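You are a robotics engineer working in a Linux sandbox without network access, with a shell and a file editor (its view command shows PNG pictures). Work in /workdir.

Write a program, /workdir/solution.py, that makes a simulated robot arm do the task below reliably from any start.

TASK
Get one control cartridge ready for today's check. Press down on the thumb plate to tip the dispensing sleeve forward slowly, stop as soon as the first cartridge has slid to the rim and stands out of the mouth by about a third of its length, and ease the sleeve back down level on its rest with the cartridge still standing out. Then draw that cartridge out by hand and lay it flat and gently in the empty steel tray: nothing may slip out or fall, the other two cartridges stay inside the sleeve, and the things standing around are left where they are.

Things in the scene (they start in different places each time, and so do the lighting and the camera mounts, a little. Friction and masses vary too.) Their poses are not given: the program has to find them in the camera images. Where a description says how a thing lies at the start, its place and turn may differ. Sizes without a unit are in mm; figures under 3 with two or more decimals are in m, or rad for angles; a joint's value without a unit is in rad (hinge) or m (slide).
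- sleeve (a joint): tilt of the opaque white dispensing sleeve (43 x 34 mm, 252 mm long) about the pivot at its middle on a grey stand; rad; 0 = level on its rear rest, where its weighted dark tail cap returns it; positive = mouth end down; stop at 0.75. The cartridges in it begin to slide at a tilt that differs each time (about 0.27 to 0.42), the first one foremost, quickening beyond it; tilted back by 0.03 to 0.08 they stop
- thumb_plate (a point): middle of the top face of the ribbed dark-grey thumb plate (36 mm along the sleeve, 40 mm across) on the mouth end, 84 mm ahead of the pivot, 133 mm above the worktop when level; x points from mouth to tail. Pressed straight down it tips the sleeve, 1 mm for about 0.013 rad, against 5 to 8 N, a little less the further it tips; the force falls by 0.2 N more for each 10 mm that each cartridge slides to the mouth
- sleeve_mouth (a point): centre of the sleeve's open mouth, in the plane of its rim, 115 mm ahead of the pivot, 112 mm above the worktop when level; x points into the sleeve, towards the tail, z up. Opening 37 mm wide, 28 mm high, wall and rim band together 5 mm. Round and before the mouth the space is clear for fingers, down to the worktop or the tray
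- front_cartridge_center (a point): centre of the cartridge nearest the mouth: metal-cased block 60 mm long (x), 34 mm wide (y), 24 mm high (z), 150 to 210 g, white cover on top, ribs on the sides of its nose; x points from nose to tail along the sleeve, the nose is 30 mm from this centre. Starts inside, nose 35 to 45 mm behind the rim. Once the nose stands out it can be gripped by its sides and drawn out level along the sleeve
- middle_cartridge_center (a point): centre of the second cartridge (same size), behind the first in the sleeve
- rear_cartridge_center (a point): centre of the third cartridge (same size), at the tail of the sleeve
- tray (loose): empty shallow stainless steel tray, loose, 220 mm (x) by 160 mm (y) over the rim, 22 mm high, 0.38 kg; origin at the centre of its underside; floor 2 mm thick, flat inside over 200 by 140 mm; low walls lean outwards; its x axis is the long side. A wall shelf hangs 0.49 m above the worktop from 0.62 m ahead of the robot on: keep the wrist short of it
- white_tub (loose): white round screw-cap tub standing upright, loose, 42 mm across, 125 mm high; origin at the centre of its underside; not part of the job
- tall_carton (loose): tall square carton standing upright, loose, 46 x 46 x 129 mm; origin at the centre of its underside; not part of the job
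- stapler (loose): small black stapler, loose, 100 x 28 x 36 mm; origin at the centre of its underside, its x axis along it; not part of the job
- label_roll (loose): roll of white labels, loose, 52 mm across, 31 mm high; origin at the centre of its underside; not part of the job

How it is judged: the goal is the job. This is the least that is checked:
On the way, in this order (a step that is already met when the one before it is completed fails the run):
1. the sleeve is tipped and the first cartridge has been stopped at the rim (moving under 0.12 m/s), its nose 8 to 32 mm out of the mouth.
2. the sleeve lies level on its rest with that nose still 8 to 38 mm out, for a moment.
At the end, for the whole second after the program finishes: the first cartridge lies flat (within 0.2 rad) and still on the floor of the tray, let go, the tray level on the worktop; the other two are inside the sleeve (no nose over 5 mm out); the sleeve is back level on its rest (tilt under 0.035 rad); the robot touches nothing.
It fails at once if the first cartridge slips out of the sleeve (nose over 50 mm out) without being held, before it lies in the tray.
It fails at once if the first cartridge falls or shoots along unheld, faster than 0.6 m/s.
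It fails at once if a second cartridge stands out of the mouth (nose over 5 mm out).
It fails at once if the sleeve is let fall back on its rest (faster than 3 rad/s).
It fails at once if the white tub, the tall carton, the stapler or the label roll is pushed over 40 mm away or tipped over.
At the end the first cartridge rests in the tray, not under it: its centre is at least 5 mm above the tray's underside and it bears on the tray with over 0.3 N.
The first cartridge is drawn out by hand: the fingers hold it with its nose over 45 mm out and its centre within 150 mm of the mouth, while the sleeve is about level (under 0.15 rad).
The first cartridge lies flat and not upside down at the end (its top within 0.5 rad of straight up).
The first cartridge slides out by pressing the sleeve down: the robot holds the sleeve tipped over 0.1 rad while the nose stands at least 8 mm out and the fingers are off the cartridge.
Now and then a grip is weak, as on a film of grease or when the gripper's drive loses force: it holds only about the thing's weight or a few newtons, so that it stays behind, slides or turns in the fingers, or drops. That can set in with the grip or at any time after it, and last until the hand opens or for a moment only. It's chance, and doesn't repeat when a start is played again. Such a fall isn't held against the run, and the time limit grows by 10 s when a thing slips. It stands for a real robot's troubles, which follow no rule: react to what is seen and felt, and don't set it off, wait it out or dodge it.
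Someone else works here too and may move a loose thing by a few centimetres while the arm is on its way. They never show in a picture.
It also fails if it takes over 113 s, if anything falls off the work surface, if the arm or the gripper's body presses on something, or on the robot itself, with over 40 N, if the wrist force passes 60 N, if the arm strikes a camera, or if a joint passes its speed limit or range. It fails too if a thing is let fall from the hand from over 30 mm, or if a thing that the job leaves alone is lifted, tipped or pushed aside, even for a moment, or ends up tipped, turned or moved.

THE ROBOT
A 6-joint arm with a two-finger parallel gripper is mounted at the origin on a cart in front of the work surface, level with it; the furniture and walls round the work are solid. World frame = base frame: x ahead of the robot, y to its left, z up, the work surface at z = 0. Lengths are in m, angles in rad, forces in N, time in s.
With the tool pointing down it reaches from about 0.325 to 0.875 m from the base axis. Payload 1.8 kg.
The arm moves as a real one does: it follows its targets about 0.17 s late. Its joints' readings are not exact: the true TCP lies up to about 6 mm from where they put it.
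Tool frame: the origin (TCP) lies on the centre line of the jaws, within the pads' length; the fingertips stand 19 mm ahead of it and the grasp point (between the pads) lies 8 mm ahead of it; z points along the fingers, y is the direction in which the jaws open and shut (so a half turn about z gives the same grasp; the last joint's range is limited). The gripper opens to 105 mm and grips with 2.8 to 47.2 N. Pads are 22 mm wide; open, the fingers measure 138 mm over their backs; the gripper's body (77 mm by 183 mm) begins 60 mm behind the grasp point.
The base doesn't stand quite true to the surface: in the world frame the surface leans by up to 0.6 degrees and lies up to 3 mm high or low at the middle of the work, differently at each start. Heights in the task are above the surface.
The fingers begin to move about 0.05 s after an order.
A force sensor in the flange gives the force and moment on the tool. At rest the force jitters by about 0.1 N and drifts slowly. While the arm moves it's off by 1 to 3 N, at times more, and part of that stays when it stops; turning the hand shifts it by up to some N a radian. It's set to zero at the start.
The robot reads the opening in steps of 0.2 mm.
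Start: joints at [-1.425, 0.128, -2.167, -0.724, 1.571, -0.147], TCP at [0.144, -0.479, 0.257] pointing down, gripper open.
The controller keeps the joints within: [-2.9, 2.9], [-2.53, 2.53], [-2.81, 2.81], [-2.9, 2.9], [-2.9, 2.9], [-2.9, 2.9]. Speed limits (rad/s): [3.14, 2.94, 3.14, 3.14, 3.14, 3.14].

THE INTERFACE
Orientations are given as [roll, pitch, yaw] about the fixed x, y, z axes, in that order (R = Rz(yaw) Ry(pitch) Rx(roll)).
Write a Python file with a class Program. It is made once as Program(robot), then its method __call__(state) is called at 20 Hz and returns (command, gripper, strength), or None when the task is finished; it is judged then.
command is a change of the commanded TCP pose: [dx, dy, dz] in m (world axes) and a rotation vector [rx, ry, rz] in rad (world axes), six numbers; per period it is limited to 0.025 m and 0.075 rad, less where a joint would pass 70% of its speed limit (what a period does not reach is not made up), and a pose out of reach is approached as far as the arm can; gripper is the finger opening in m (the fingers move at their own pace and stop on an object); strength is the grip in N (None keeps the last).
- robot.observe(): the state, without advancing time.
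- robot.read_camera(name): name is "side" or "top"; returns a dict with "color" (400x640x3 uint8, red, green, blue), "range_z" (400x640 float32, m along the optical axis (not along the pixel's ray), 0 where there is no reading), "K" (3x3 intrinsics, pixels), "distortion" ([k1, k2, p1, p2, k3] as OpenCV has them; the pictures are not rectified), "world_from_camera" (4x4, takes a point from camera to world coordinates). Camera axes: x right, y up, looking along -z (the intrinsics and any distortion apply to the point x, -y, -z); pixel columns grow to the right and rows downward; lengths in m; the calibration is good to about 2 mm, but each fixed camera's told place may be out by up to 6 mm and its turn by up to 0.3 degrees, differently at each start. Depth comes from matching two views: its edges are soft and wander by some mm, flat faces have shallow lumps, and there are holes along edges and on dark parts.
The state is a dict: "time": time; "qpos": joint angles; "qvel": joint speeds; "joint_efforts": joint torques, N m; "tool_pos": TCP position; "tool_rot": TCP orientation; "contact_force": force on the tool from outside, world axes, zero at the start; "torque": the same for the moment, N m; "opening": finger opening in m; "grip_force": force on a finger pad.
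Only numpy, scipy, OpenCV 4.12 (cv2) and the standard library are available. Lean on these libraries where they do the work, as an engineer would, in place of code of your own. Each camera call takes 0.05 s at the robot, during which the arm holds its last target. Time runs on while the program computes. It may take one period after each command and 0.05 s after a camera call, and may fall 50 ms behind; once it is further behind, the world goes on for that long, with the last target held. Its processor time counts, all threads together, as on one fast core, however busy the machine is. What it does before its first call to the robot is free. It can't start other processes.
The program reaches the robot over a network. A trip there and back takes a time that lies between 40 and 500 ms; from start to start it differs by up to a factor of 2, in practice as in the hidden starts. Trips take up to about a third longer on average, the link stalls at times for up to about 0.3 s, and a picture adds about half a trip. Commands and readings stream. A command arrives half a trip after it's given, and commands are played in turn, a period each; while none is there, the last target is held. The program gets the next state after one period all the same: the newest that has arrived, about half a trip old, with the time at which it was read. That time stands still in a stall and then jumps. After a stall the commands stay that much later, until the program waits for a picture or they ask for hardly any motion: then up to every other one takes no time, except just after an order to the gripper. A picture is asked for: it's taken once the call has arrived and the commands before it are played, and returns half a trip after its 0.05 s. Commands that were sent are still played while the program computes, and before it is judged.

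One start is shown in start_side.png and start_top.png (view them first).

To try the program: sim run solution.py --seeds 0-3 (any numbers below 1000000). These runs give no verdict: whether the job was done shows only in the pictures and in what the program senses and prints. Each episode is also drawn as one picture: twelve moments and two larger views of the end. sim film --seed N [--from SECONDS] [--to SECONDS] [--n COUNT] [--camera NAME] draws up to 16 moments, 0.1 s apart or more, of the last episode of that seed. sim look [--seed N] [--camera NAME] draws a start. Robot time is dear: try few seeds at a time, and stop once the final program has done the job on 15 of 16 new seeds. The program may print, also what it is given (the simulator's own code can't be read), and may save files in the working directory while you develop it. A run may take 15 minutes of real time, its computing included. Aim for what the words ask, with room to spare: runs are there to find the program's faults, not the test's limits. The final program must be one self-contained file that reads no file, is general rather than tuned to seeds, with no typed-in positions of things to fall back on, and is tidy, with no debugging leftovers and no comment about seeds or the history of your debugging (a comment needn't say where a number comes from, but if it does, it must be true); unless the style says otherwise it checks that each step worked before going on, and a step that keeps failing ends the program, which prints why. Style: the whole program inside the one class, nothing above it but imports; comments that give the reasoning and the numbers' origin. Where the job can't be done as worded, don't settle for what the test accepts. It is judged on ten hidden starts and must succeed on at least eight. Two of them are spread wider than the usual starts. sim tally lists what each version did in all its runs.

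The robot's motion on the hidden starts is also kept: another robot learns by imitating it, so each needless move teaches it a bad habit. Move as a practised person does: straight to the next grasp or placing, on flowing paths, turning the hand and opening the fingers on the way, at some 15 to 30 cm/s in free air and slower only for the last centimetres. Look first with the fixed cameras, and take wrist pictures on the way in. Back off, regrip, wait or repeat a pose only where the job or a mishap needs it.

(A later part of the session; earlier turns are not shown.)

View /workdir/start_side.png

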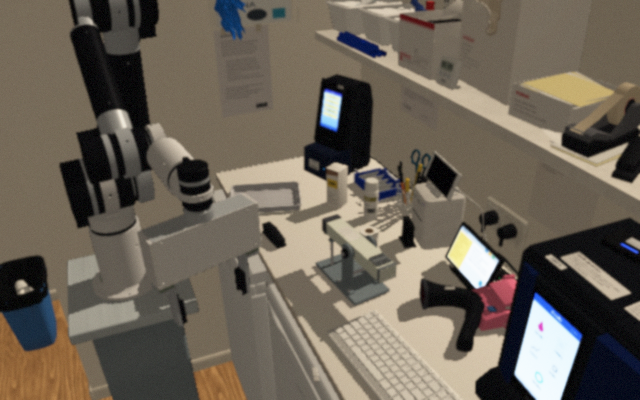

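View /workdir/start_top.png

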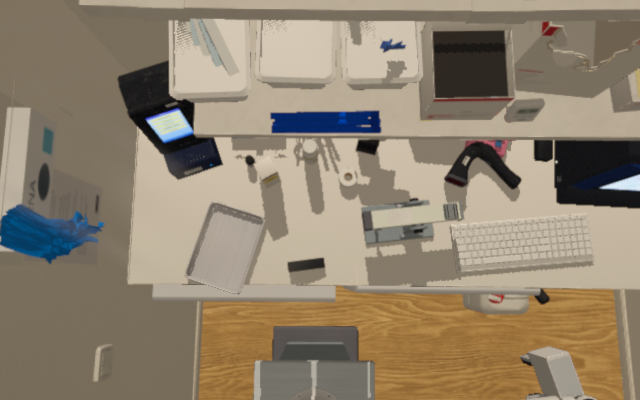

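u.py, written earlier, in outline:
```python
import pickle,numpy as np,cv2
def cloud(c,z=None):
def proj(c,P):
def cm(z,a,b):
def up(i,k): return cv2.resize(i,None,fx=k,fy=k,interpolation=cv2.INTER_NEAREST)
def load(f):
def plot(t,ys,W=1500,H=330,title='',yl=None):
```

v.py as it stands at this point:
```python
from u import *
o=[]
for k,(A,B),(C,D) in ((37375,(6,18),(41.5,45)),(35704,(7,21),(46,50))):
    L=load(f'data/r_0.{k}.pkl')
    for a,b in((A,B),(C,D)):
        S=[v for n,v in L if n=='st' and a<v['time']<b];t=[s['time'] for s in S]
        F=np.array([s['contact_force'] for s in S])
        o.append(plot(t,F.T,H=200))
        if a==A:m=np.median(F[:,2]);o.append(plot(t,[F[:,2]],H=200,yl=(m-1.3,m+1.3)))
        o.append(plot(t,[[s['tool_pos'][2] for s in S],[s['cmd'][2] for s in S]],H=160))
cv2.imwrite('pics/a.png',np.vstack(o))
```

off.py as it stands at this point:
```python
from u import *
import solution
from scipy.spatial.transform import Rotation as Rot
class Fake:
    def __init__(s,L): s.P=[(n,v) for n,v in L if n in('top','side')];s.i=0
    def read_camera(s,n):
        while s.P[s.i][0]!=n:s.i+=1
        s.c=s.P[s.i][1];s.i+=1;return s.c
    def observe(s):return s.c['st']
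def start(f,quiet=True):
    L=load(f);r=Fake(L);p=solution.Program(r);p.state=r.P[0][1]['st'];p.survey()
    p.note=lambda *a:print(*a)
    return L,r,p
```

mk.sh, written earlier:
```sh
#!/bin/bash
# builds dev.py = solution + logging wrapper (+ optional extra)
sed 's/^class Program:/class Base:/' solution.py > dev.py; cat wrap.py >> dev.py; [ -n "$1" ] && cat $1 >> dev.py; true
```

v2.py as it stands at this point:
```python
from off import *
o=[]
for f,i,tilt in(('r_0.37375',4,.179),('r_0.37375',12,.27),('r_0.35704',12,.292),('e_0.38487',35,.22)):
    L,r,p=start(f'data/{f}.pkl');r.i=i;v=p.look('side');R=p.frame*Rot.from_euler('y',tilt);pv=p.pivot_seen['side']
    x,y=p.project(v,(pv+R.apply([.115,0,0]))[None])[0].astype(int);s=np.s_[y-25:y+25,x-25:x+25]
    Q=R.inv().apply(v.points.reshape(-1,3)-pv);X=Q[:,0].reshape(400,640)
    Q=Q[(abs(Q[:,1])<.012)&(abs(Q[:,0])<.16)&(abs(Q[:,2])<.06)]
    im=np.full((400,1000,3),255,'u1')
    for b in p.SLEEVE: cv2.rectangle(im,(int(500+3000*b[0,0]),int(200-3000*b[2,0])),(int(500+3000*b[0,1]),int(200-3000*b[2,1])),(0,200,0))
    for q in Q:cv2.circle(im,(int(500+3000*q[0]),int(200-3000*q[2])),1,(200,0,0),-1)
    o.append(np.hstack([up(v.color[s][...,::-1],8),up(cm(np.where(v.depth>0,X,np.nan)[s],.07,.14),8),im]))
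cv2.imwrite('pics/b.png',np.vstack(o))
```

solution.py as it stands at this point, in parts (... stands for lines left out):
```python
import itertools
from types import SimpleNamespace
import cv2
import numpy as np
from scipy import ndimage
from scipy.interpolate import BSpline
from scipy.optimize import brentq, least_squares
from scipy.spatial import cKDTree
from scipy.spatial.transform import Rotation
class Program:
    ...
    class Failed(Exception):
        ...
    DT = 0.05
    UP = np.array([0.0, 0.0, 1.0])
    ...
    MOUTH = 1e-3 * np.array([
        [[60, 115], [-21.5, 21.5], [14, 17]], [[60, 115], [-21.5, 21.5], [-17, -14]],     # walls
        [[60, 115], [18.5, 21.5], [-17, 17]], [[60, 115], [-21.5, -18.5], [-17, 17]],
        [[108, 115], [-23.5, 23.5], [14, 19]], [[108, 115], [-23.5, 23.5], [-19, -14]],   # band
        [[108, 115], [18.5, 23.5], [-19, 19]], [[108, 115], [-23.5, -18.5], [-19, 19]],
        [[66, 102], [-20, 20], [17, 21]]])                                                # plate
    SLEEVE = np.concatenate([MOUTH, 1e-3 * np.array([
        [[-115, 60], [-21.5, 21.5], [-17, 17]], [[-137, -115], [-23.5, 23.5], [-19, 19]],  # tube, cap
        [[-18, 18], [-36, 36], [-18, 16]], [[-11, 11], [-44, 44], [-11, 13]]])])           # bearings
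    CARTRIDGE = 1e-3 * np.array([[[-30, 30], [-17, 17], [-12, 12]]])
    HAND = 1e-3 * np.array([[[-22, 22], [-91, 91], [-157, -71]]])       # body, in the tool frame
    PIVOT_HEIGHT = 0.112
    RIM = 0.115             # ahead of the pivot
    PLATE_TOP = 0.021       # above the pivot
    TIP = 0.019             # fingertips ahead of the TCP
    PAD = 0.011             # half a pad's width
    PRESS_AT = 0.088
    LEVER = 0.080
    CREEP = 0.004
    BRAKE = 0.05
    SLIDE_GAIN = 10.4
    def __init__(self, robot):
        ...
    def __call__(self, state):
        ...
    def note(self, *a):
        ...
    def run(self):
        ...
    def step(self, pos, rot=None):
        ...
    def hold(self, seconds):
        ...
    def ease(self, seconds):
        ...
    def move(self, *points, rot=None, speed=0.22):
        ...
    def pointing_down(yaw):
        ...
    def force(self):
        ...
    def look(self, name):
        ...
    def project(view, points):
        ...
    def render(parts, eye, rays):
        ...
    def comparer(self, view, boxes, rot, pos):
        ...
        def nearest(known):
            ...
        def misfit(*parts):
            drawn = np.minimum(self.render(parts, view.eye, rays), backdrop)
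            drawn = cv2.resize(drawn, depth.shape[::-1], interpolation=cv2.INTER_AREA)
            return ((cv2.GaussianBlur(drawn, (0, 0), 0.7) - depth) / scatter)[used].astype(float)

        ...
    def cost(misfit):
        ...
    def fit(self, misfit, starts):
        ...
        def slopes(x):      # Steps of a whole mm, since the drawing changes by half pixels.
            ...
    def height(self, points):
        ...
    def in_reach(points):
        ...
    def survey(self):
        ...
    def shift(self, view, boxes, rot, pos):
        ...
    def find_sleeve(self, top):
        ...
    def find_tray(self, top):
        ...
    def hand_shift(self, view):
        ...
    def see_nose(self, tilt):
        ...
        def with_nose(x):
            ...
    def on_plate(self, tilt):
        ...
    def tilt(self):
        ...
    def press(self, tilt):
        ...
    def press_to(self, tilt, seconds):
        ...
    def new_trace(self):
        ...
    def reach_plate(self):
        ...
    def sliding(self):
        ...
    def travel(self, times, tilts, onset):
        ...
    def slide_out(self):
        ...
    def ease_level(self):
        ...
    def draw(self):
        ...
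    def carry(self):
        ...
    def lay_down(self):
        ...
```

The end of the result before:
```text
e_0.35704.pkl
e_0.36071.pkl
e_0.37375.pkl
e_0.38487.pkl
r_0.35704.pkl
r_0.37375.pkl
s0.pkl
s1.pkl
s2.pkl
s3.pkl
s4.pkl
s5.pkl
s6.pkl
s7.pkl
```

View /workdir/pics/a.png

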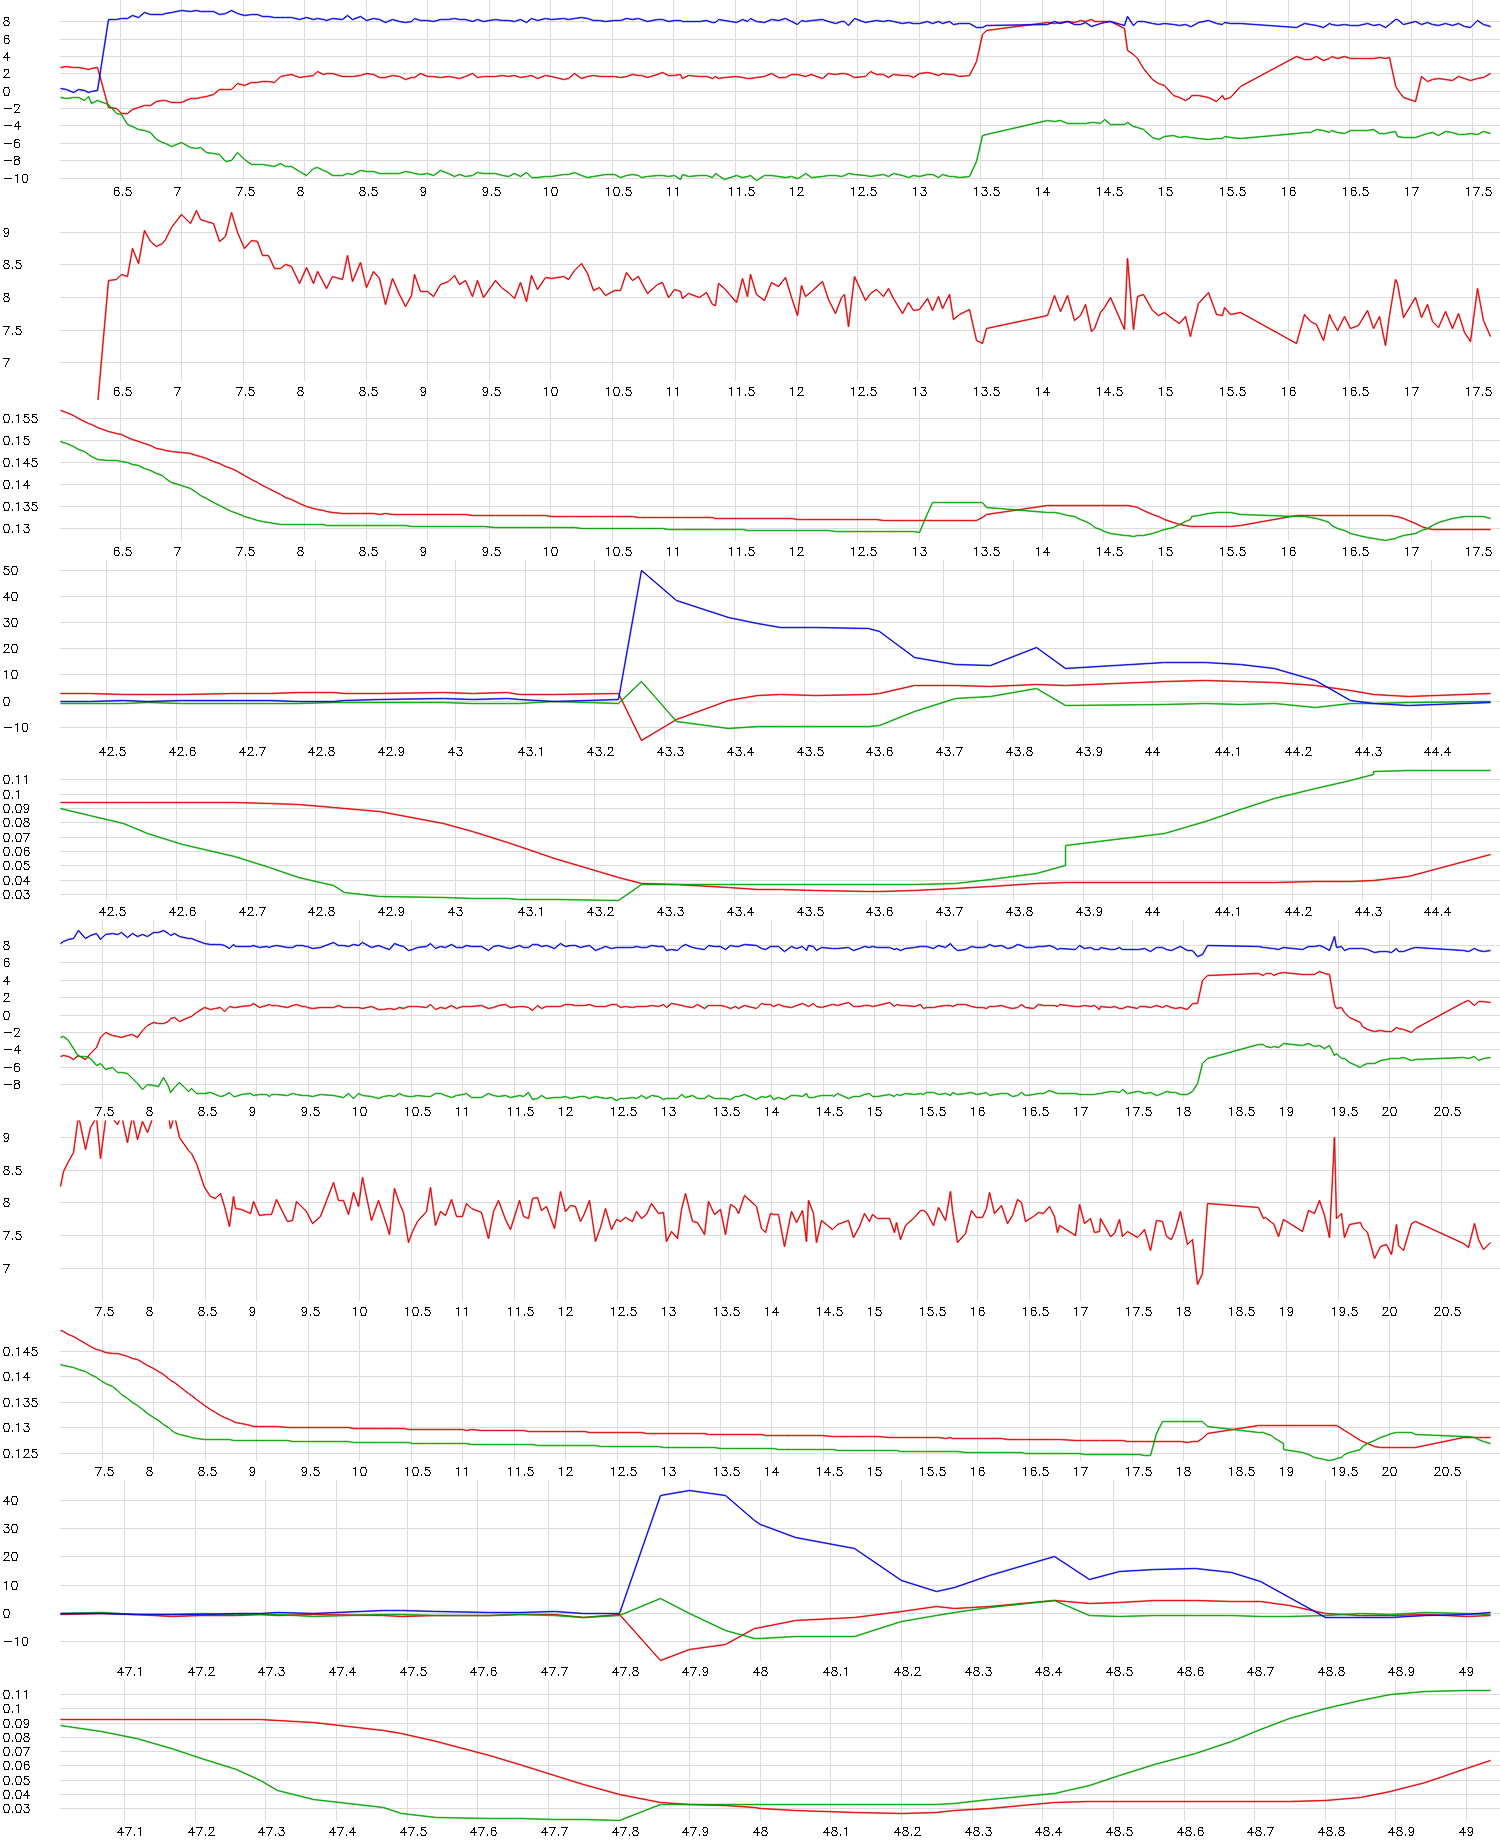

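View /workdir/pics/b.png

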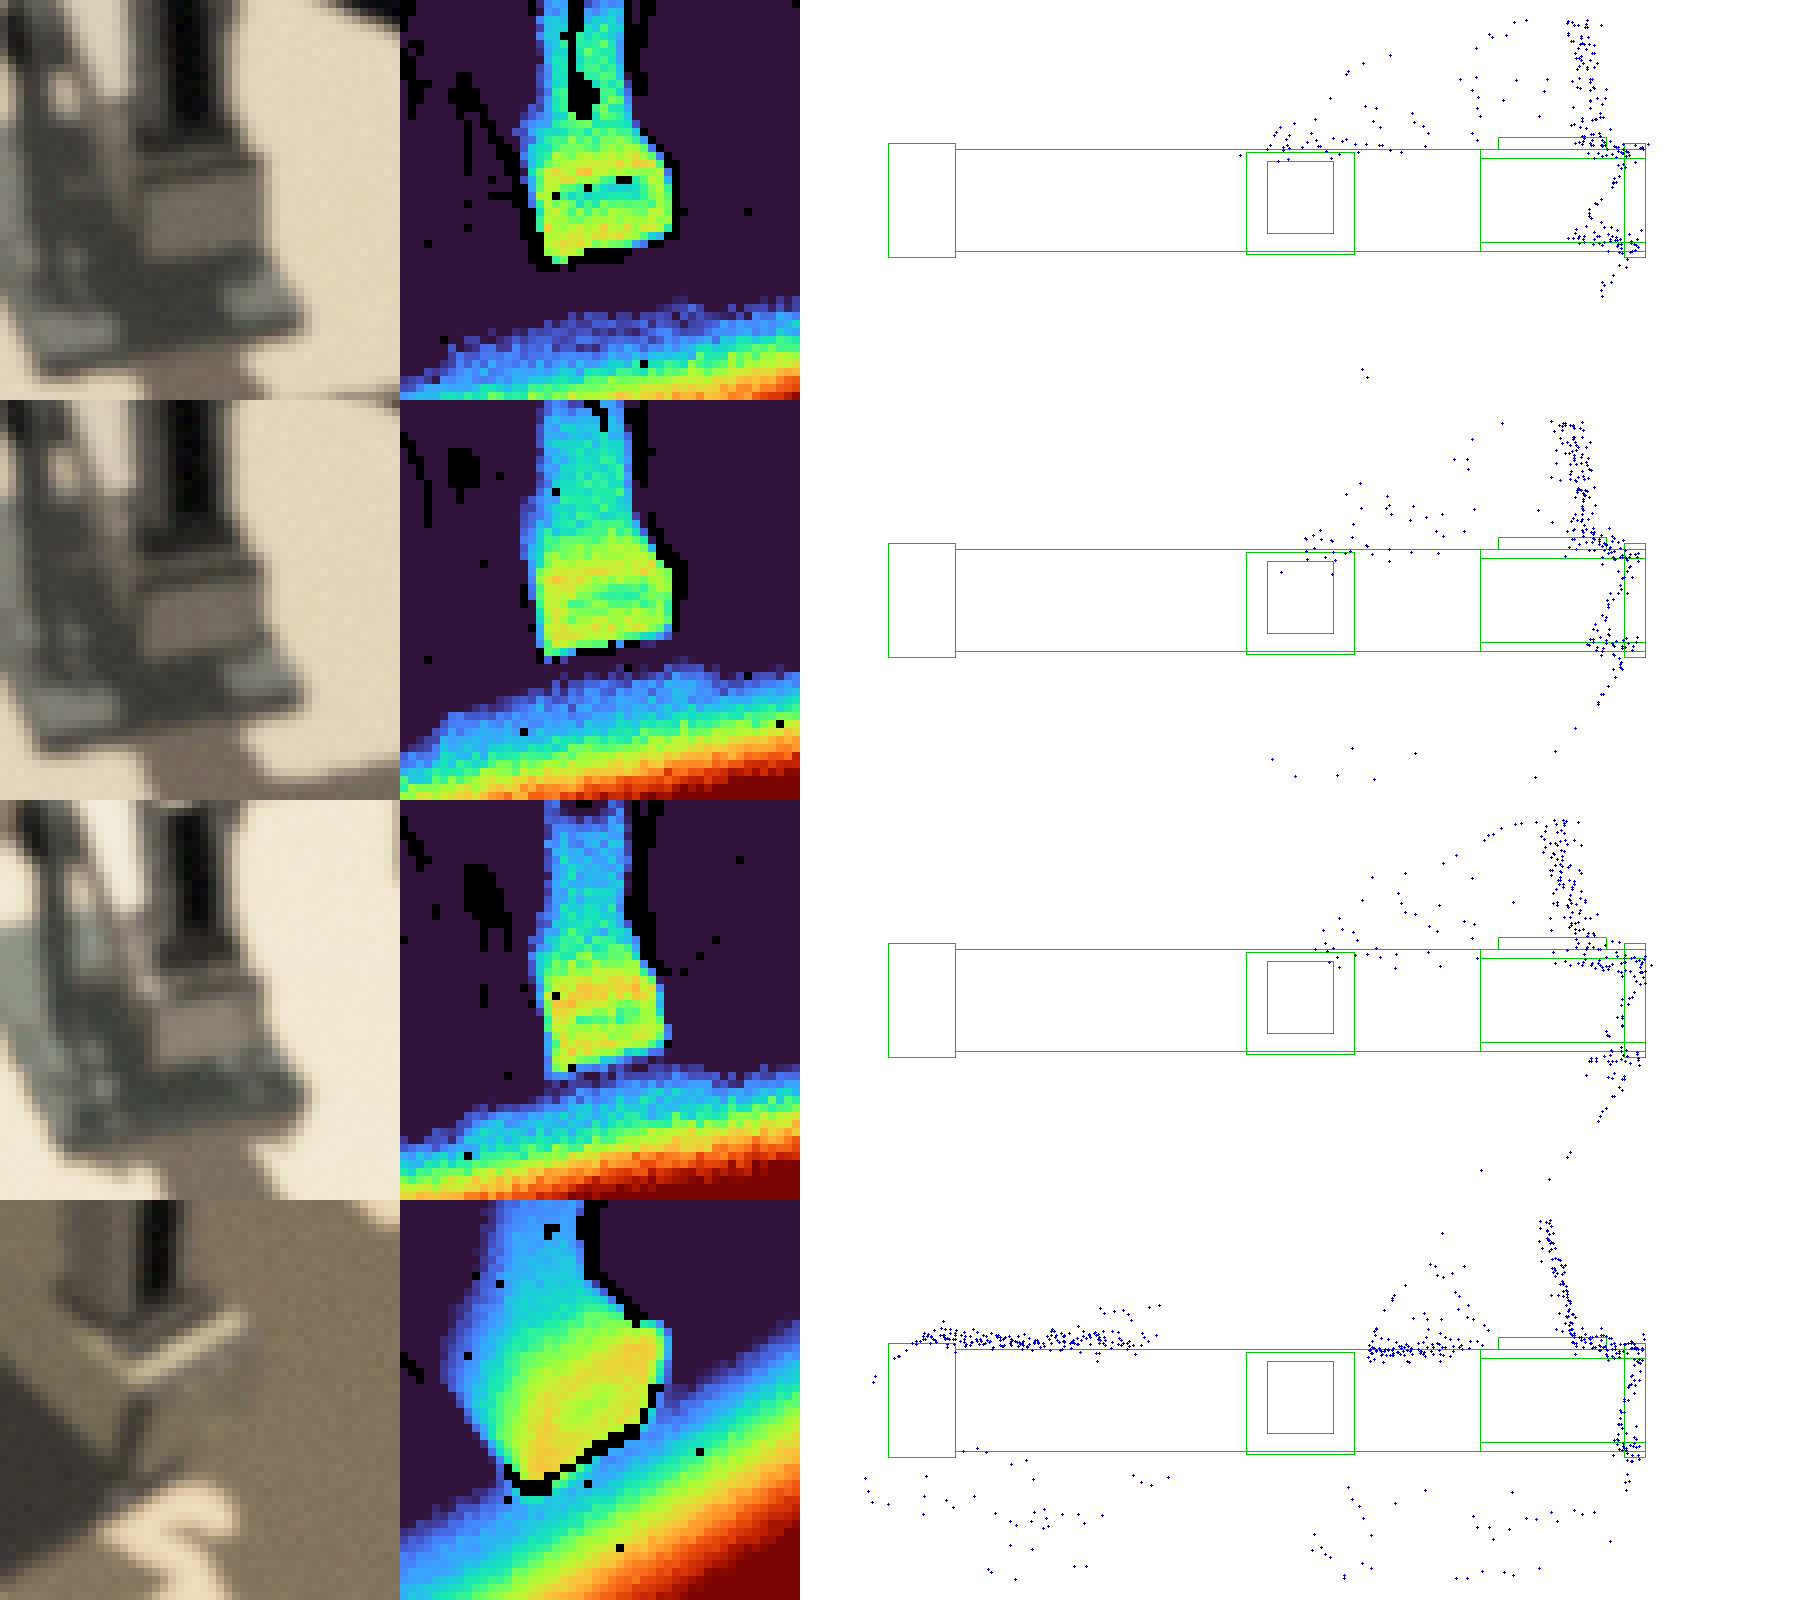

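```bash
cd /workdir; sim film --seed 0 --from 43.0 --to 44.2 --n 4 --camera side; cat > v.py <<'E'
from u import *
L=load('data/r_0.37375.pkl')
for n,s in L:
    if n=='st' and 43.1<s['time']<44.4: print(s['time'],s['tool_pos'],s['tool_rot'],s['qpos'].round(2),s['contact_force'].round(1),s['torque'].round(2),s['opening'])
E
python3 v.py; ls -t pics | head -1
```

View /workdir/pics/film_16_3.png

```text
picture: /workdir/pics/part_1_0.png
43.1417 [ 0.4845 -0.207   0.0552] [ 3.1359  0.0001 -1.6623] [-0.54  0.73 -2.23 -1.39  1.57  1.12] [ 2.7 -0.3 -0.1] [-0.04 -0.1  -0.01] 0.000402
43.2333 [ 0.4839 -0.2066  0.0415] [ 3.1331  0.0015 -1.6637] [-0.54  0.77 -2.23 -1.43  1.57  1.12] [ 2.8 -1.   0.7] [-0.02 -0.1  -0.  ] 0.000402
43.2667 [ 0.4839 -0.2067  0.0377] [ 3.1336  0.001  -1.6639] [-0.54  0.79 -2.23 -1.44  1.57  1.12] [-14.8   7.5  50.1] [1.59 3.09 0.03] 0.000402
43.3167 [ 0.4869 -0.2089  0.0366] [-3.1366 -0.007  -1.6639] [-0.54  0.8  -2.23 -1.46  1.57  1.12] [-6.9 -7.7 38.4] [-1.24  1.71  0.08] 0.000402
43.3917 [ 0.4892 -0.2105  0.0346] [-3.1297 -0.011  -1.6649] [-0.54  0.81 -2.22 -1.48  1.57  1.12] [  0.1 -10.4  31.8] [-1.88  0.37  0.03] 0.000402
43.4333 [ 0.4896 -0.2107  0.0337] [-3.1286 -0.0113 -1.6651] [-0.54  0.82 -2.22 -1.48  1.57  1.12] [ 2.  -9.8 29.6] [-1.81  0.02  0.01] 0.000402
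43.4667 [ 0.4897 -0.2107  0.0332] [-3.1283 -0.0115 -1.6652] [-0.54  0.82 -2.22 -1.48  1.57  1.12] [ 2.7 -9.7 28.3] [-1.77 -0.07  0.  ] 0.000402
43.5167 [ 0.4898 -0.2108  0.0327] [-3.1277 -0.0117 -1.6654] [-0.54  0.82 -2.22 -1.48  1.57  1.12] [ 2.3 -9.6 28.2] [-1.77 -0.04 -0.01] 0.000402
43.5917 [ 0.4899 -0.2108  0.0323] [-3.1272 -0.012  -1.6655] [-0.54  0.82 -2.22 -1.49  1.57  1.12] [ 2.5 -9.6 27.9] [-1.78 -0.14 -0.02] 0.000402
43.6083 [ 0.4899 -0.2108  0.0323] [-3.1272 -0.0118 -1.6654] [-0.54  0.82 -2.22 -1.49  1.57  1.12] [ 2.8 -9.3 26.5] [-1.64 -0.21 -0.02] 0.000402
43.6583 [ 0.49   -0.2106  0.0326] [-3.1269 -0.0111 -1.6652] [-0.54  0.82 -2.22 -1.49  1.57  1.12] [ 6.1 -4.  16.8] [-0.65 -0.84  0.09] 0.001809
43.7167 [ 0.4902 -0.2098  0.0338] [-3.1274 -0.0071 -1.6636] [-0.54  0.81 -2.22 -1.48  1.57  1.12] [ 5.9  1.2 14. ] [ 0.4  -0.73  0.01] 0.009447
43.7667 [ 0.4903 -0.2099  0.0355] [-3.1277 -0.0068 -1.6623] [-0.54  0.81 -2.22 -1.47  1.57  1.12] [ 5.8  1.7 13.5] [ 0.53 -0.47 -0.02] 0.018090000000000002
43.8333 [ 0.4907 -0.21    0.0377] [-3.1252 -0.0073 -1.6617] [-0.54  0.8  -2.22 -1.47  1.57  1.12] [ 6.2  4.8 20.4] [ 1.01 -0.29 -0.1 ] 0.030351
43.875 [ 0.4908 -0.2101  0.0384] [-3.1246 -0.0078 -1.661 ] [-0.54  0.8  -2.22 -1.47  1.57  1.12] [ 6.1 -1.7 12.3] [-0.05 -0.38 -0.01] 0.038391
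43.875 [ 0.4908 -0.2101  0.0384] [-3.1246 -0.0078 -1.661 ] [-0.54  0.8  -2.22 -1.47  1.57  1.12] [ 6.1 -1.7 12.3] [-0.05 -0.38 -0.01] 0.038391
43.875 [ 0.4908 -0.2101  0.0384] [-3.1246 -0.0078 -1.661 ] [-0.54  0.8  -2.22 -1.47  1.57  1.12] [ 6.1 -1.7 12.3] [-0.05 -0.38 -0.01] 0.038391
44.0167 [ 0.4906 -0.21    0.0386] [-3.1254 -0.0073 -1.6603] [-0.54  0.8  -2.22 -1.47  1.57  1.12] [ 7.4 -1.4 14.8] [-0.07 -0.46 -0.01] 0.058089
44.075 [ 0.4906 -0.21    0.0386] [-3.1254 -0.0073 -1.6603] [-0.54  0.8  -2.22 -1.47  1.57  1.12] [ 7.8 -1.  14.8] [-0.07 -0.47 -0.02] 0.059496
44.125 [ 0.4906 -0.2099  0.0386] [-3.1257 -0.0072 -1.6602] [-0.54  0.8  -2.22 -1.47  1.57  1.12] [ 7.6 -1.2 14.1] [-0.06 -0.46 -0.01] 0.059697
44.175 [ 0.4904 -0.2099  0.0386] [-3.1267 -0.0067 -1.6603] [-0.54  0.8  -2.22 -1.47  1.57  1.12] [ 7.3 -0.9 12.4] [-0.16 -0.42 -0.  ] 0.059898
44.2333 [ 0.4896 -0.2095  0.0387] [-3.1298 -0.0054 -1.6602] [-0.54  0.8  -2.22 -1.46  1.57  1.12] [ 5.8 -2.3  7.8] [-0.28 -0.27  0.04] 0.059898
44.2833 [ 0.4881 -0.2086  0.0389] [-3.1355 -0.0026 -1.66  ] [-0.54  0.79 -2.22 -1.45  1.57  1.12] [ 4.1 -0.8  0.2] [-0.12 -0.18  0.02] 0.059898
44.3167 [ 0.4869 -0.2078  0.0395] [-3.1402 -0.0003 -1.66  ] [-0.54  0.79 -2.23 -1.44  1.57  1.12] [ 2.7 -0.7 -1. ] [-0.03 -0.08  0.  ] 0.059898
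44.3167 [ 0.4869 -0.2078  0.0395] [-3.1402 -0.0003 -1.66  ] [-0.54  0.79 -2.23 -1.44  1.57  1.12] [ 2.7 -0.7 -1. ] [-0.03 -0.08  0.  ] 0.059898
44.3667 [ 0.4853 -0.2068  0.0423] [ 3.1377  0.0023 -1.66  ] [-0.54  0.77 -2.23 -1.43  1.57  1.12] [ 1.9 -0.7 -1.6] [-0.   -0.06  0.  ] 0.059898
part_1_0.png
```

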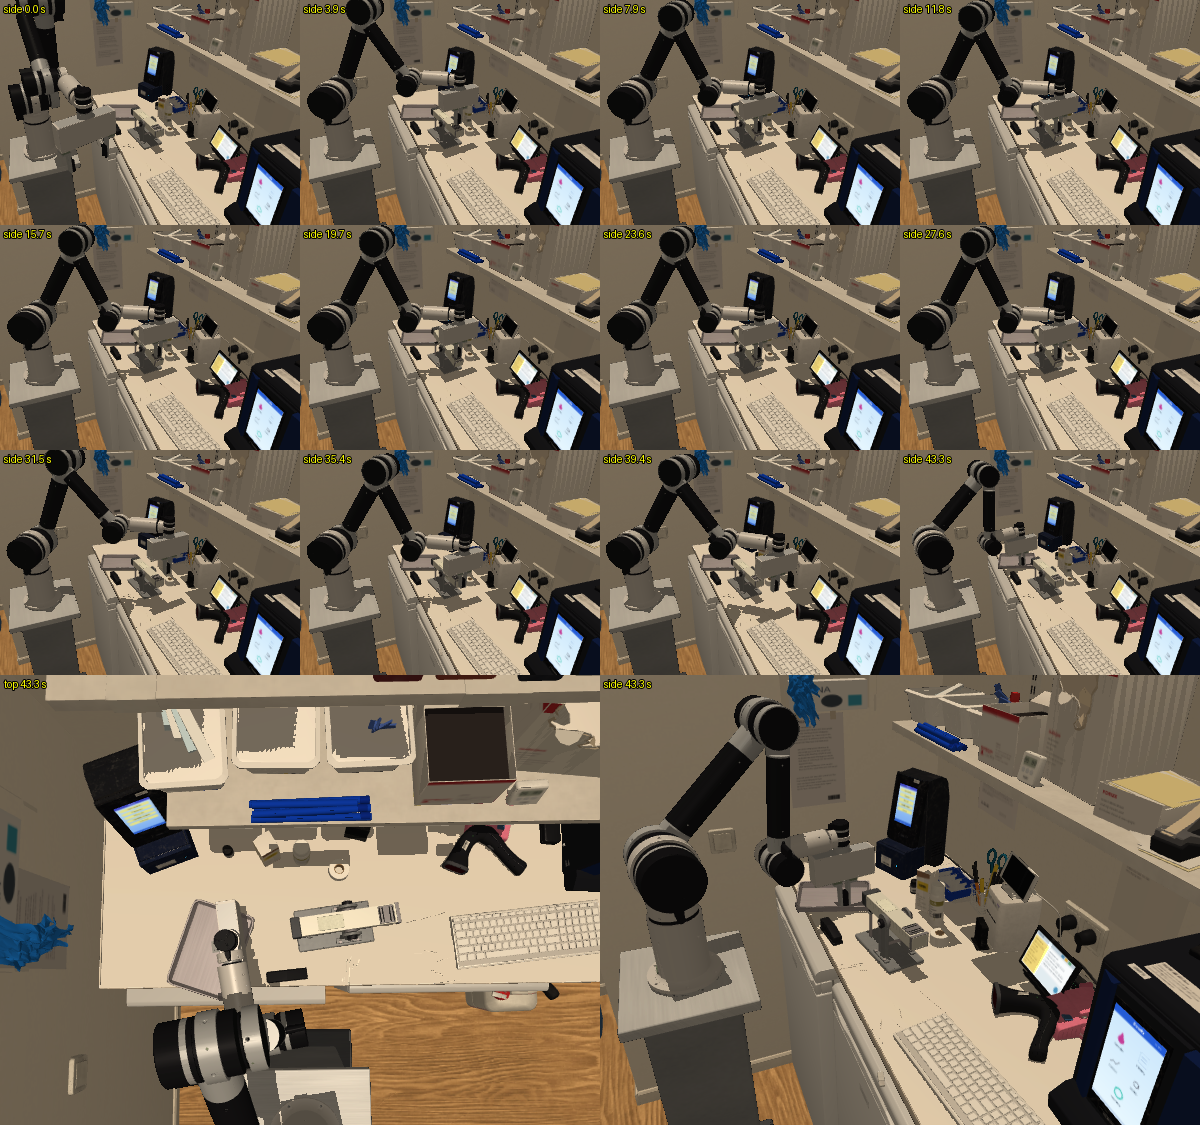

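```bash
cd /workdir; cat > probe.py <<'E'
def slide_out(s):
    s.new_trace()
    yield from s.press_to(.27,1.5)
    for _ in range(70): yield s.press(s.ordered)
    s.note('ramp')
    s.new_trace()
    while s.tilt()<.5:
        yield s.press(s.ordered+.004*.05)
        f=np.array(s.trace)[:,2]
        if len(f)>40 and f[-70:-25].mean()-f[-3:].mean()>.6:break
    r=s.ordered;s.note('felt',r,s.tilt())
    for _ in range(14): yield s.press(r-.13)
    s.see_nose(s.tilt());s.see_nose(s.tilt())
def run(s):
    s.pos=np.array(s.state["tool_pos"]);s.rot=Rotation.from_euler("xyz",s.state["tool_rot"]);s.opening,s.strength=0.,20.
    s.survey()
    yield from s.reach_plate()
    yield from slide_out(s)
    yield from s.ease_level()
    s.see_nose(0)
    p=s.pos.copy()
    yield from s.move(p+[0,0,.05],p+[0,0,.05]+s.ahead*(.17 if p[1]<0 else -.1))
    yield from s.hold(.2)
    s.look('top')
Program.run=run
E
./mk.sh probe.py; sim run dev.py --seeds 4-7 | grep -v -e 'tray sc' -e survey
cat > v.py <<'E'
from u import *
import sys
o=[]
for k in sys.argv[1:]:
    L=load(f'data/r_0.{k}.pkl');N={v[1]:v for n,v in L if n=='note'};a,b=N['ramp'][0],N['felt'][0]+.35
    al={v['time']:v for n,v in L if n=='st'}
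    S=[v for t,v in al.items() if a-2<t<a];g=lambda k:np.array([s[k] for s in S])
    print(k,'rest',g('contact_force').std(0),g('torque').std(0),g('tool_pos').std(0)*1e3)
    S=[v for t,v in al.items() if max(a+1,b-14)<t<b];t=g('time');e=t<b-2.3
    def dt(y): return y-np.polyval(np.polyfit(t[e],y[e],1),t)
    print('ramp',np.diff(g('contact_force')[e],axis=0).std(0)/1.414,np.diff(g('torque')[e],axis=0).std(0)/1.414,g('contact_force').mean(0),(g('tool_pos')-g('cmd')).mean(0))
    W=900
    o.append(np.vstack([plot(t,[g('contact_force')[:,2]],W,200,k+' Fz'),plot(t,[dt(y) for y in g('torque').T],W,200,'torque'),plot(t,[dt(y)*1e3 for y in g('tool_pos').T],W,200,'pos'),plot(t,[dt(y)*1e3 for y in g('qpos').T[1:4]],W,200,'q234'),plot(t,[dt(y) for y in g('joint_efforts').T[1:4]],W,150,'eff')]))
cv2.imwrite('pics/a.png',np.vstack([np.hstack(o[:2]),np.hstack(o[2:])]))
E
python3 v.py 38368 35016 36785 36806
```

View /workdir/pics/a.png

```text
seed 4: ran (37.24 s, 0.35 s of it while the program computed)
  peaks (forces smoothed over 0.04 s; joint_speed as a share of its limit): {'wrist_N': 10.61, 'joint_speed': 0.32}
  printed:
    5.28 hand {'top': array([-0.0045, -0.0001, -0.0054]), 'side': array([-0.002 , -0.0079,  0.0017])} disagree [-0.4356  1.2537 -2.9805]
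    6.41 touch [-0.0012  0.     -0.002 ] [ 0.0013 -0.0006  0.0023]
    11.44 ramp
    30.09 felt 0.3446 0.342
    31.19 nose 0.2417 [-40.      -1.0211  -0.8144  -1.1498]
    31.64 nose 0.242 [-40.      -1.4776   0.6575  -0.2558]
    33.83 nose 0 [-31.9522  -0.2476   1.5735  -0.0398]
    34.35 nose 0 [-32.3063  -0.6628   1.8922  -0.2892]
    log 0.38368
seed 5: ran (28.5 s, 0.44 s of it while the program computed)
  peaks (forces smoothed over 0.04 s; joint_speed as a share of its limit): {'wrist_N': 10.17, 'joint_speed': 0.27}
  printed:
    4.24 hand {'top': array([-0.0033, -0.0012, -0.0005]), 'side': array([-0.0032, -0.0031,  0.006 ])} disagree [-1.5854  1.2223 -0.8068]
    5.52 touch [-0.0007  0.0006 -0.0022] [ 0.0009 -0.0012  0.0021]
    10.52 ramp
    21.35 felt 0.3134 0.2998
    22.48 nose 0.222 [-11.5042  -0.8944   1.8985  -1.8601]
    22.80 nose 0.2221 [-40.      -0.6316   0.0175  -0.4065]
    25.01 nose 0 [-40.      -1.4072  -0.2861  -0.5244]
    25.41 nose 0 [-23.1714  -1.394   -0.0537  -1.3693]
    log 0.35016
seed 6: ran (54.43 s, 0.38 s of it while the program computed)
  peaks (forces smoothed over 0.04 s; joint_speed as a share of its limit): {'wrist_N': 10.79, 'joint_speed': 0.31}
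  printed:
    5.38 hand {'top': array([-0.0018, -0.0021,  0.0034]), 'side': array([ 0.006 , -0.0011,  0.0048])} disagree [ 0.2142  0.9717 -1.3825]
    6.78 touch [ 0.      0.0003 -0.0025] [ 0.0002 -0.0007  0.0011]
    11.76 ramp
    47.16 felt 0.4116 0.395
    48.44 nose 0.3069 [-40.      -1.6374  -0.4511  -0.1193]
    48.78 nose 0.3077 [-12.6629  -1.8427  -0.2212  -0.3057]
    51.09 nose 0 [-28.8888  -0.5035  -0.5587  -3.1119]
    51.48 nose 0 [-23.256   -0.4428   1.2273  -1.2372]
    log 0.36785
seed 7: ran (49.73 s, 0.38 s of it while the program computed)
  peaks (forces smoothed over 0.04 s; joint_speed as a share of its limit): {'wrist_N': 11.58, 'joint_speed': 0.3}
  printed:
    4.08 hand {'top': array([ 0.0003, -0.    ,  0.0035]), 'side': array([-0.0034,  0.0005,  0.0018])} disagree [ 2.0291  2.1575 -4.4348]
    5.34 touch [ 0.0001  0.0003 -0.001 ] [ 0.0002 -0.0007  0.0015]
    10.33 ramp
    42.53 felt 0.3988 0.3852
    43.69 nose 0.2884 [-12.4865  -0.626    1.5248  -0.8868]
    44.04 nose 0.2893 [-13.8636  -0.2116   2.1332  -1.3853]
    46.27 nose 0 [-29.9773  -0.8329   2.5698  -0.5248]
    46.63 nose 0 [-40.      -1.5364   0.5866  -0.8924]
    log 0.36806
seed 4 drawn, picture: /workdir/pics/film_20_4.png
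seed 5 drawn, picture: /workdir/pics/film_20_5.png
seed 6 drawn, picture: /workdir/pics/film_20_6.png
seed 7 drawn, picture: /workdir/pics/film_20_7.png
4 run
38368 rest [0.1657 0.1647 0.1459] [0.0077 0.007  0.0087] [0.0083 0.0074 0.0093]
ramp [0.2779 0.1597 0.1763] [0.0082 0.0414 0.0084] [-2.1113 -3.7405  7.1438] [0.0012 0.0011 0.0024]
35016 rest [0.1376 0.1724 0.1741] [0.008  0.0082 0.0066] [0.008  0.0096 0.01  ]
ramp [0.2374 0.2182 0.1762] [0.0317 0.0309 0.0075] [-2.0387 -3.5575  7.2358] [ 0.0022 -0.0004  0.0031]
36785 rest [0.1369 0.173  0.1559] [0.0086 0.0079 0.0069] [0.008  0.008  0.0122]
ramp [0.2121 0.1693 0.1656] [0.0084 0.0295 0.0071] [-1.2291 -1.7599  6.7795] [0.001  0.001  0.0022]
36806 rest [0.1863 0.1391 0.1537] [0.0081 0.0066 0.0067] [0.0067 0.0088 0.0093]
ramp [0.2262 0.2033 0.1761] [0.0192 0.0317 0.0079] [-0.831  -0.8703  6.8171] [0.002  0.0001 0.0024]
```

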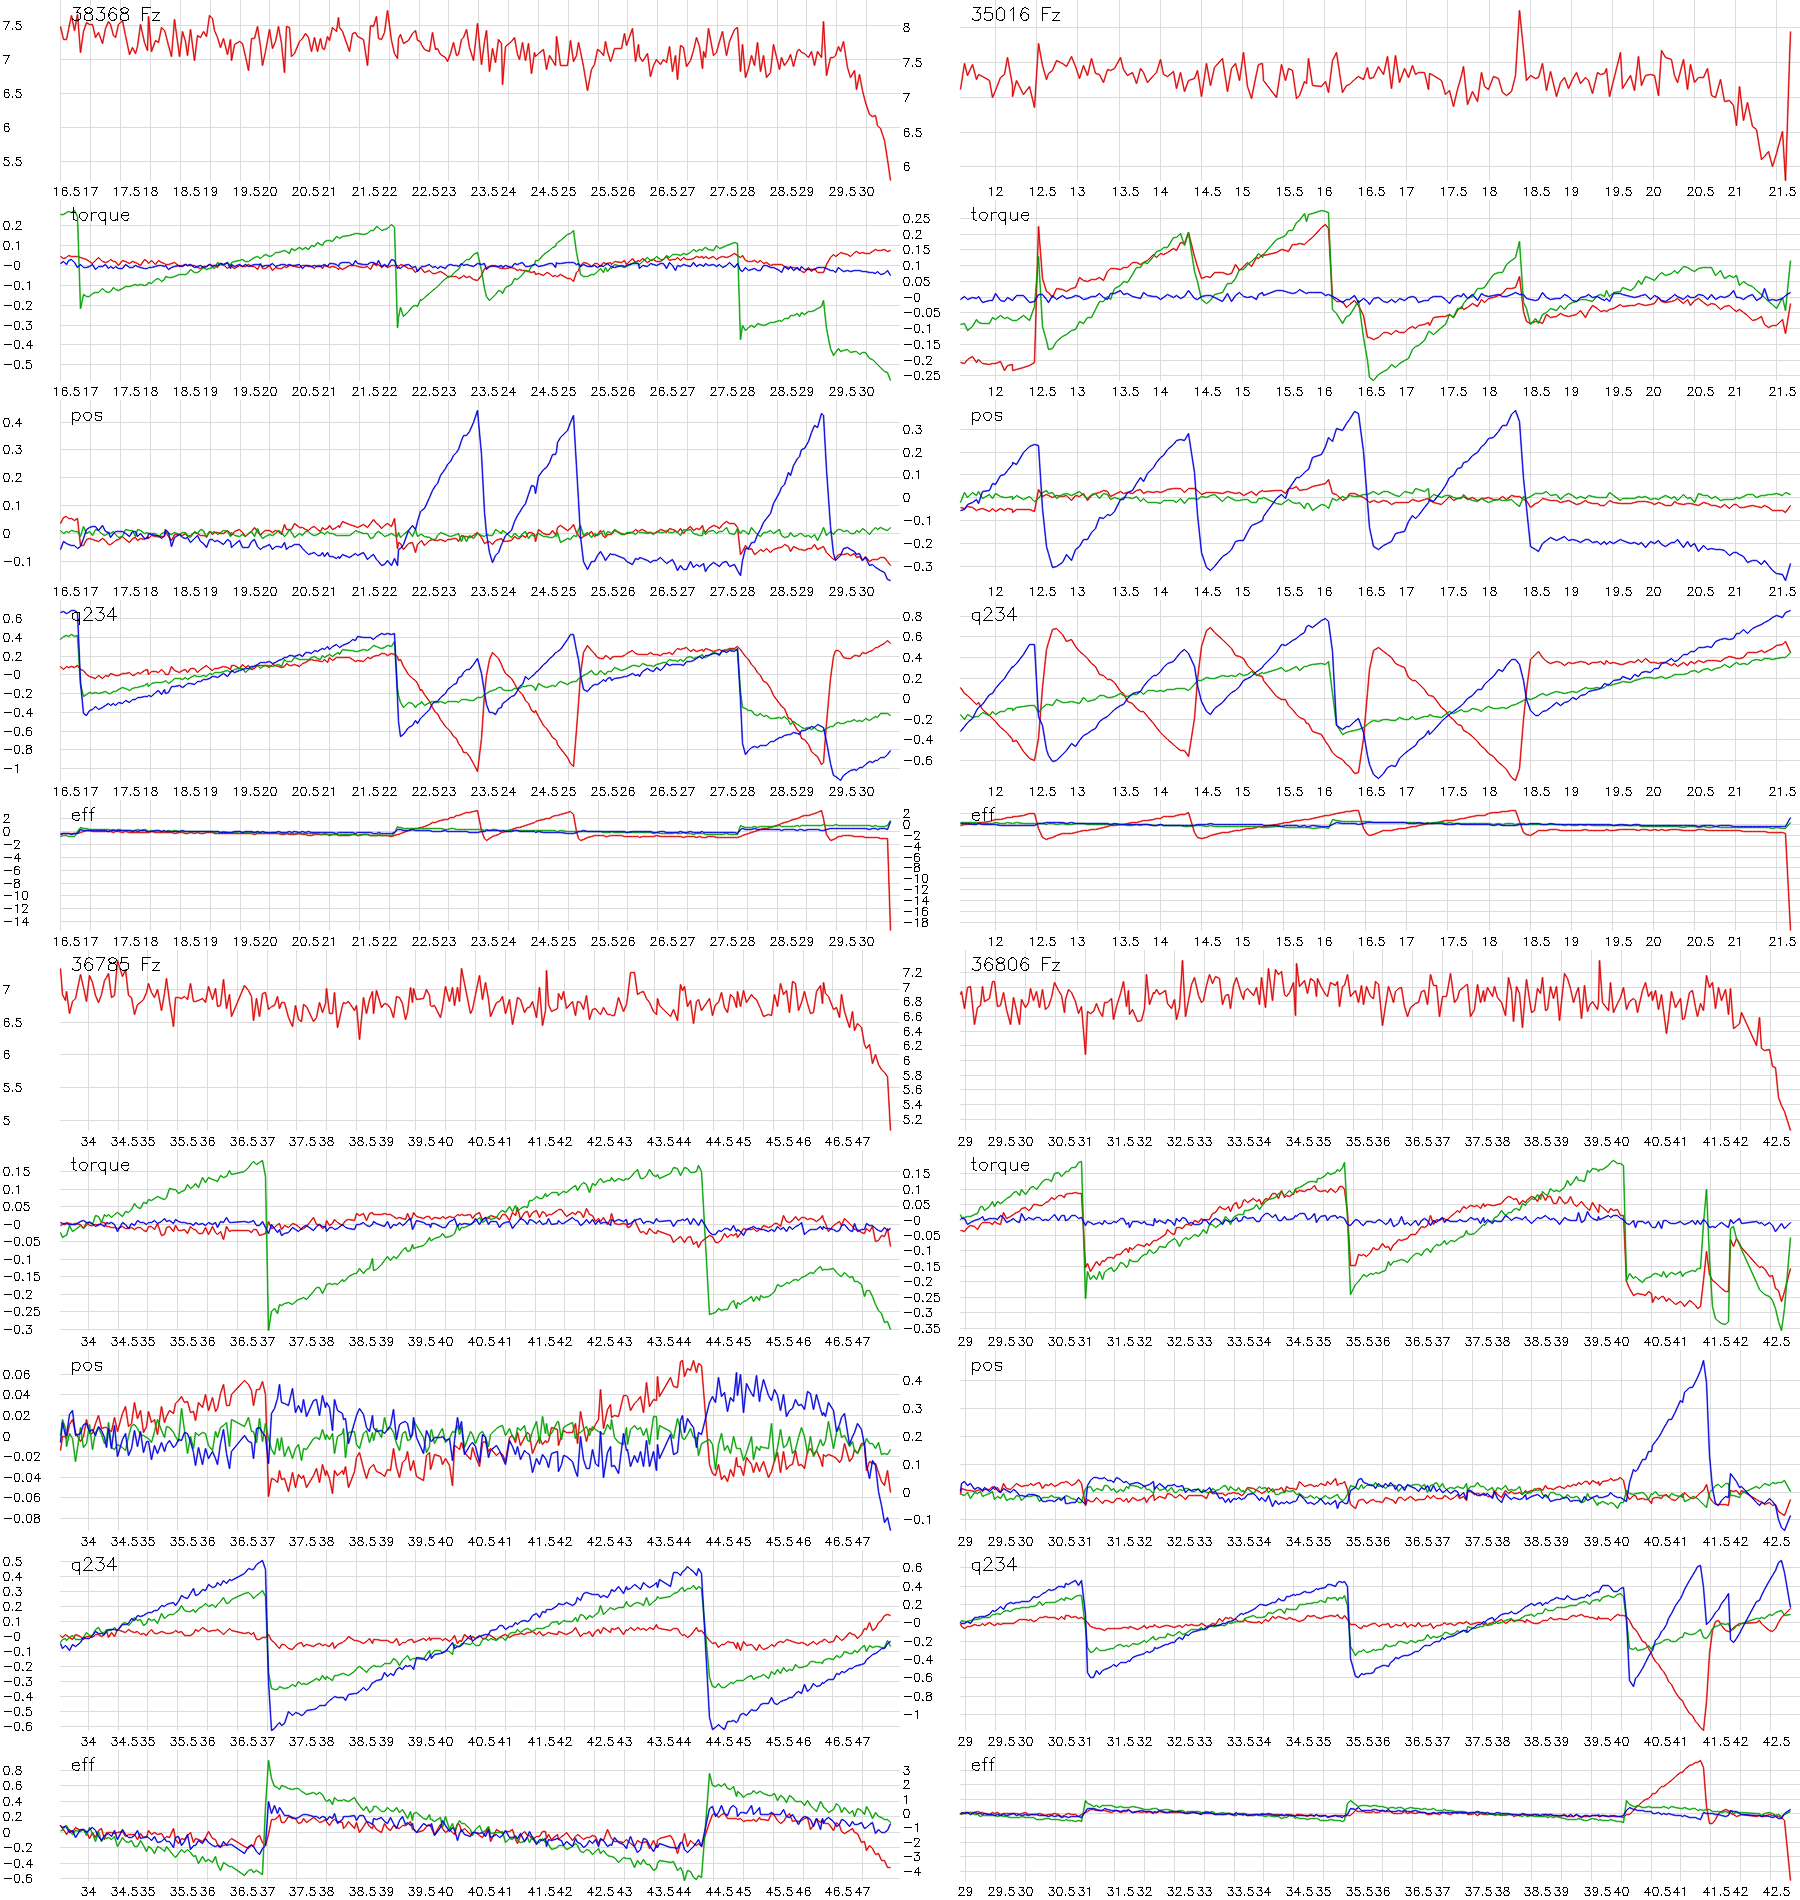

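```bash
cd /workdir; cat > v.py <<'E'
from off import *
import glob
G=[];T=0
for f in glob.glob('data/r_*')+['data/e_0.35704.pkl','data/e_0.36071.pkl']:
    L=load(f);last=None
    for n,v in L:
        if n=='st':
            if last is not None and skip<=0: G.append(v['time']-last);T+=.05
            last=v['time'];skip-=1
        elif n!='note': skip=6
G=np.array(G);print(T,[(x,(G>x).sum()) for x in(.09,.12,.15,.2,.25,.3)])
for k in (37375,35704):
    L=load(f'data/r_0.{k}.pkl');I=[i for i,x in enumerate(L) if x[0]=='side'][2:11]
    print([np.mean([v['contact_force'][2] for n,v in L[i:i+12] if n=='st']).round(2) for i in I])
# filter identification
src=open('solution.py').read().replace("cv2.GaussianBlur(drawn, (0, 0), 0.7)","self.filt(drawn)");exec(src,solution.__dict__)
P=solution.Program;P.filt=staticmethod(lambda d:cv2.GaussianBlur(d,(0,0),.7))
cases=[]
for f,i,tilt in(('r_0.37375',4,.179),('r_0.37375',12,.27),('r_0.35704',12,.33),('e_0.38487',35,.24),('r_0.35016',4,.222),('r_0.36806',4,.29),('r_0.36806',1,0),('r_0.36785',1,0),('r_0.35016',1,0)):
    L,r,p=start(f'data/{f}.pkl');r.i=i;v=p.look('side');R=p.frame*Rot.from_euler('y',tilt);pv=p.pivot_seen['side']
    cases.append((p,p.comparer(v,np.array([[[0.112, 0.155], [-0.02, 0.02], [-0.015, 0.015]]]),R,pv),R,pv))
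def ev(name,f):
    P.filt=staticmethod(f);c=[];X=[]
    for p,m,R,pv in cases:
        g=lambda x:m((p.MOUTH,R,pv+R.apply(x)/1e3));x=p.fit(g,[np.zeros(3)]);c.append(p.cost(g(x)));X.append(x[0])
    print(name,round(sum(c),1),np.round(c),np.round(X,1))
gb=lambda d,s:cv2.GaussianBlur(d,(0,0),s)
for s in(.7,1,1.4):ev(('g',s),lambda d:gb(d,s))
for s in(1,1.5,2):
    for c in(.02,.04,.06):ev(('b',s,c),lambda d:gb(cv2.bilateralFilter(d,9,c,s),.5))
E
python3 v.py
```

```text
289.3500000000315 [(0.09, np.int64(239)), (0.12, np.int64(52)), (0.15, np.int64(28)), (0.2, np.int64(15)), (0.25, np.int64(5)), (0.3, np.int64(0))]
[np.float64(7.76), np.float64(7.59), np.float64(7.69), np.float64(7.59), np.float64(7.65), np.float64(7.2), np.float64(7.51), np.float64(7.42), np.float64(7.37)]
[np.float64(7.76), np.float64(7.44), np.float64(7.35), np.float64(7.71), np.float64(7.3), np.float64(7.3), np.float64(7.09), np.float64(7.24), np.float64(6.82)]
('g', 0.7) 1416.6 [ 77.  76.  64.  94. 307. 520.  85.  80. 114.] [-0.  -0.4  1.5  0.3 -0.6 -0.1 -1.4 -2.3 -2.2]
('g', 1) 1570.7 [ 93.  85.  73. 111. 324. 534. 106. 105. 140.] [ 0.1  0.1  1.9  0.5 -0.6  0.  -0.8 -3.2 -2. ]
('g', 1.4) 1818.1 [115. 105.  92. 136. 352. 560. 138. 143. 177.] [ 1.5  0.6  2.2  0.7 -0.3  0.3 -0.3 -1.9 -1.8]
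('b', 1, 0.02) 1590.2 [ 93.  91.  79. 118. 328. 540. 109.  90. 141.] [-0.7 -1.1  1.   0.2 -0.6 -0.  -1.6 -2.  -2.1]
('b', 1, 0.04) 1598.9 [ 95.  89.  78. 118. 327. 539. 111.  98. 144.] [-0.2 -0.3  1.5  0.3 -0.4 -0.1 -1.4 -2.2 -1.9]
('b', 1, 0.06) 1599.8 [ 96.  87.  77. 117. 327. 538. 111. 103. 144.] [-0.2 -0.1  1.7  0.3 -0.4 -0.  -1.2 -2.2 -2. ]
('b', 1.5, 0.02) 1699.9 [103.  98.  85. 131. 343. 551. 127. 102. 161.] [-0.6 -0.9  1.1  0.3 -0.4 -0.1 -1.4 -2.2 -1.9]
('b', 1.5, 0.04) 1749.5 [110.  99.  88. 135. 345. 554. 133. 117. 168.] [-0.5 -0.2  1.5  0.4 -0.3  0.  -0.9 -1.5 -2. ]
('b', 1.5, 0.06) 1771.6 [112. 101.  89. 136. 348. 556. 134. 127. 170.] [-0.3  0.1  1.7  0.5 -0.2  0.1 -0.4 -1.4 -1.8]
('b', 2, 0.02) 1769.9 [108. 102.  89. 139. 352. 558. 138. 109. 174.] [-0.4 -0.8  1.5  0.3 -0.3 -0.1 -1.3 -1.9 -1.9]
('b', 2, 0.04) 1859.6 [119. 108.  96. 147. 359. 567. 148. 130. 185.] [-0.4 -0.6  1.9  0.4 -0.2  0.  -0.4 -1.  -1.9]
('b', 2, 0.06) 1903.1 [124. 112.  99. 150. 364. 572. 150. 144. 189.] [-0.   0.2  2.   0.7 -0.1  0.1  0.3 -1.5 -1.6]
```

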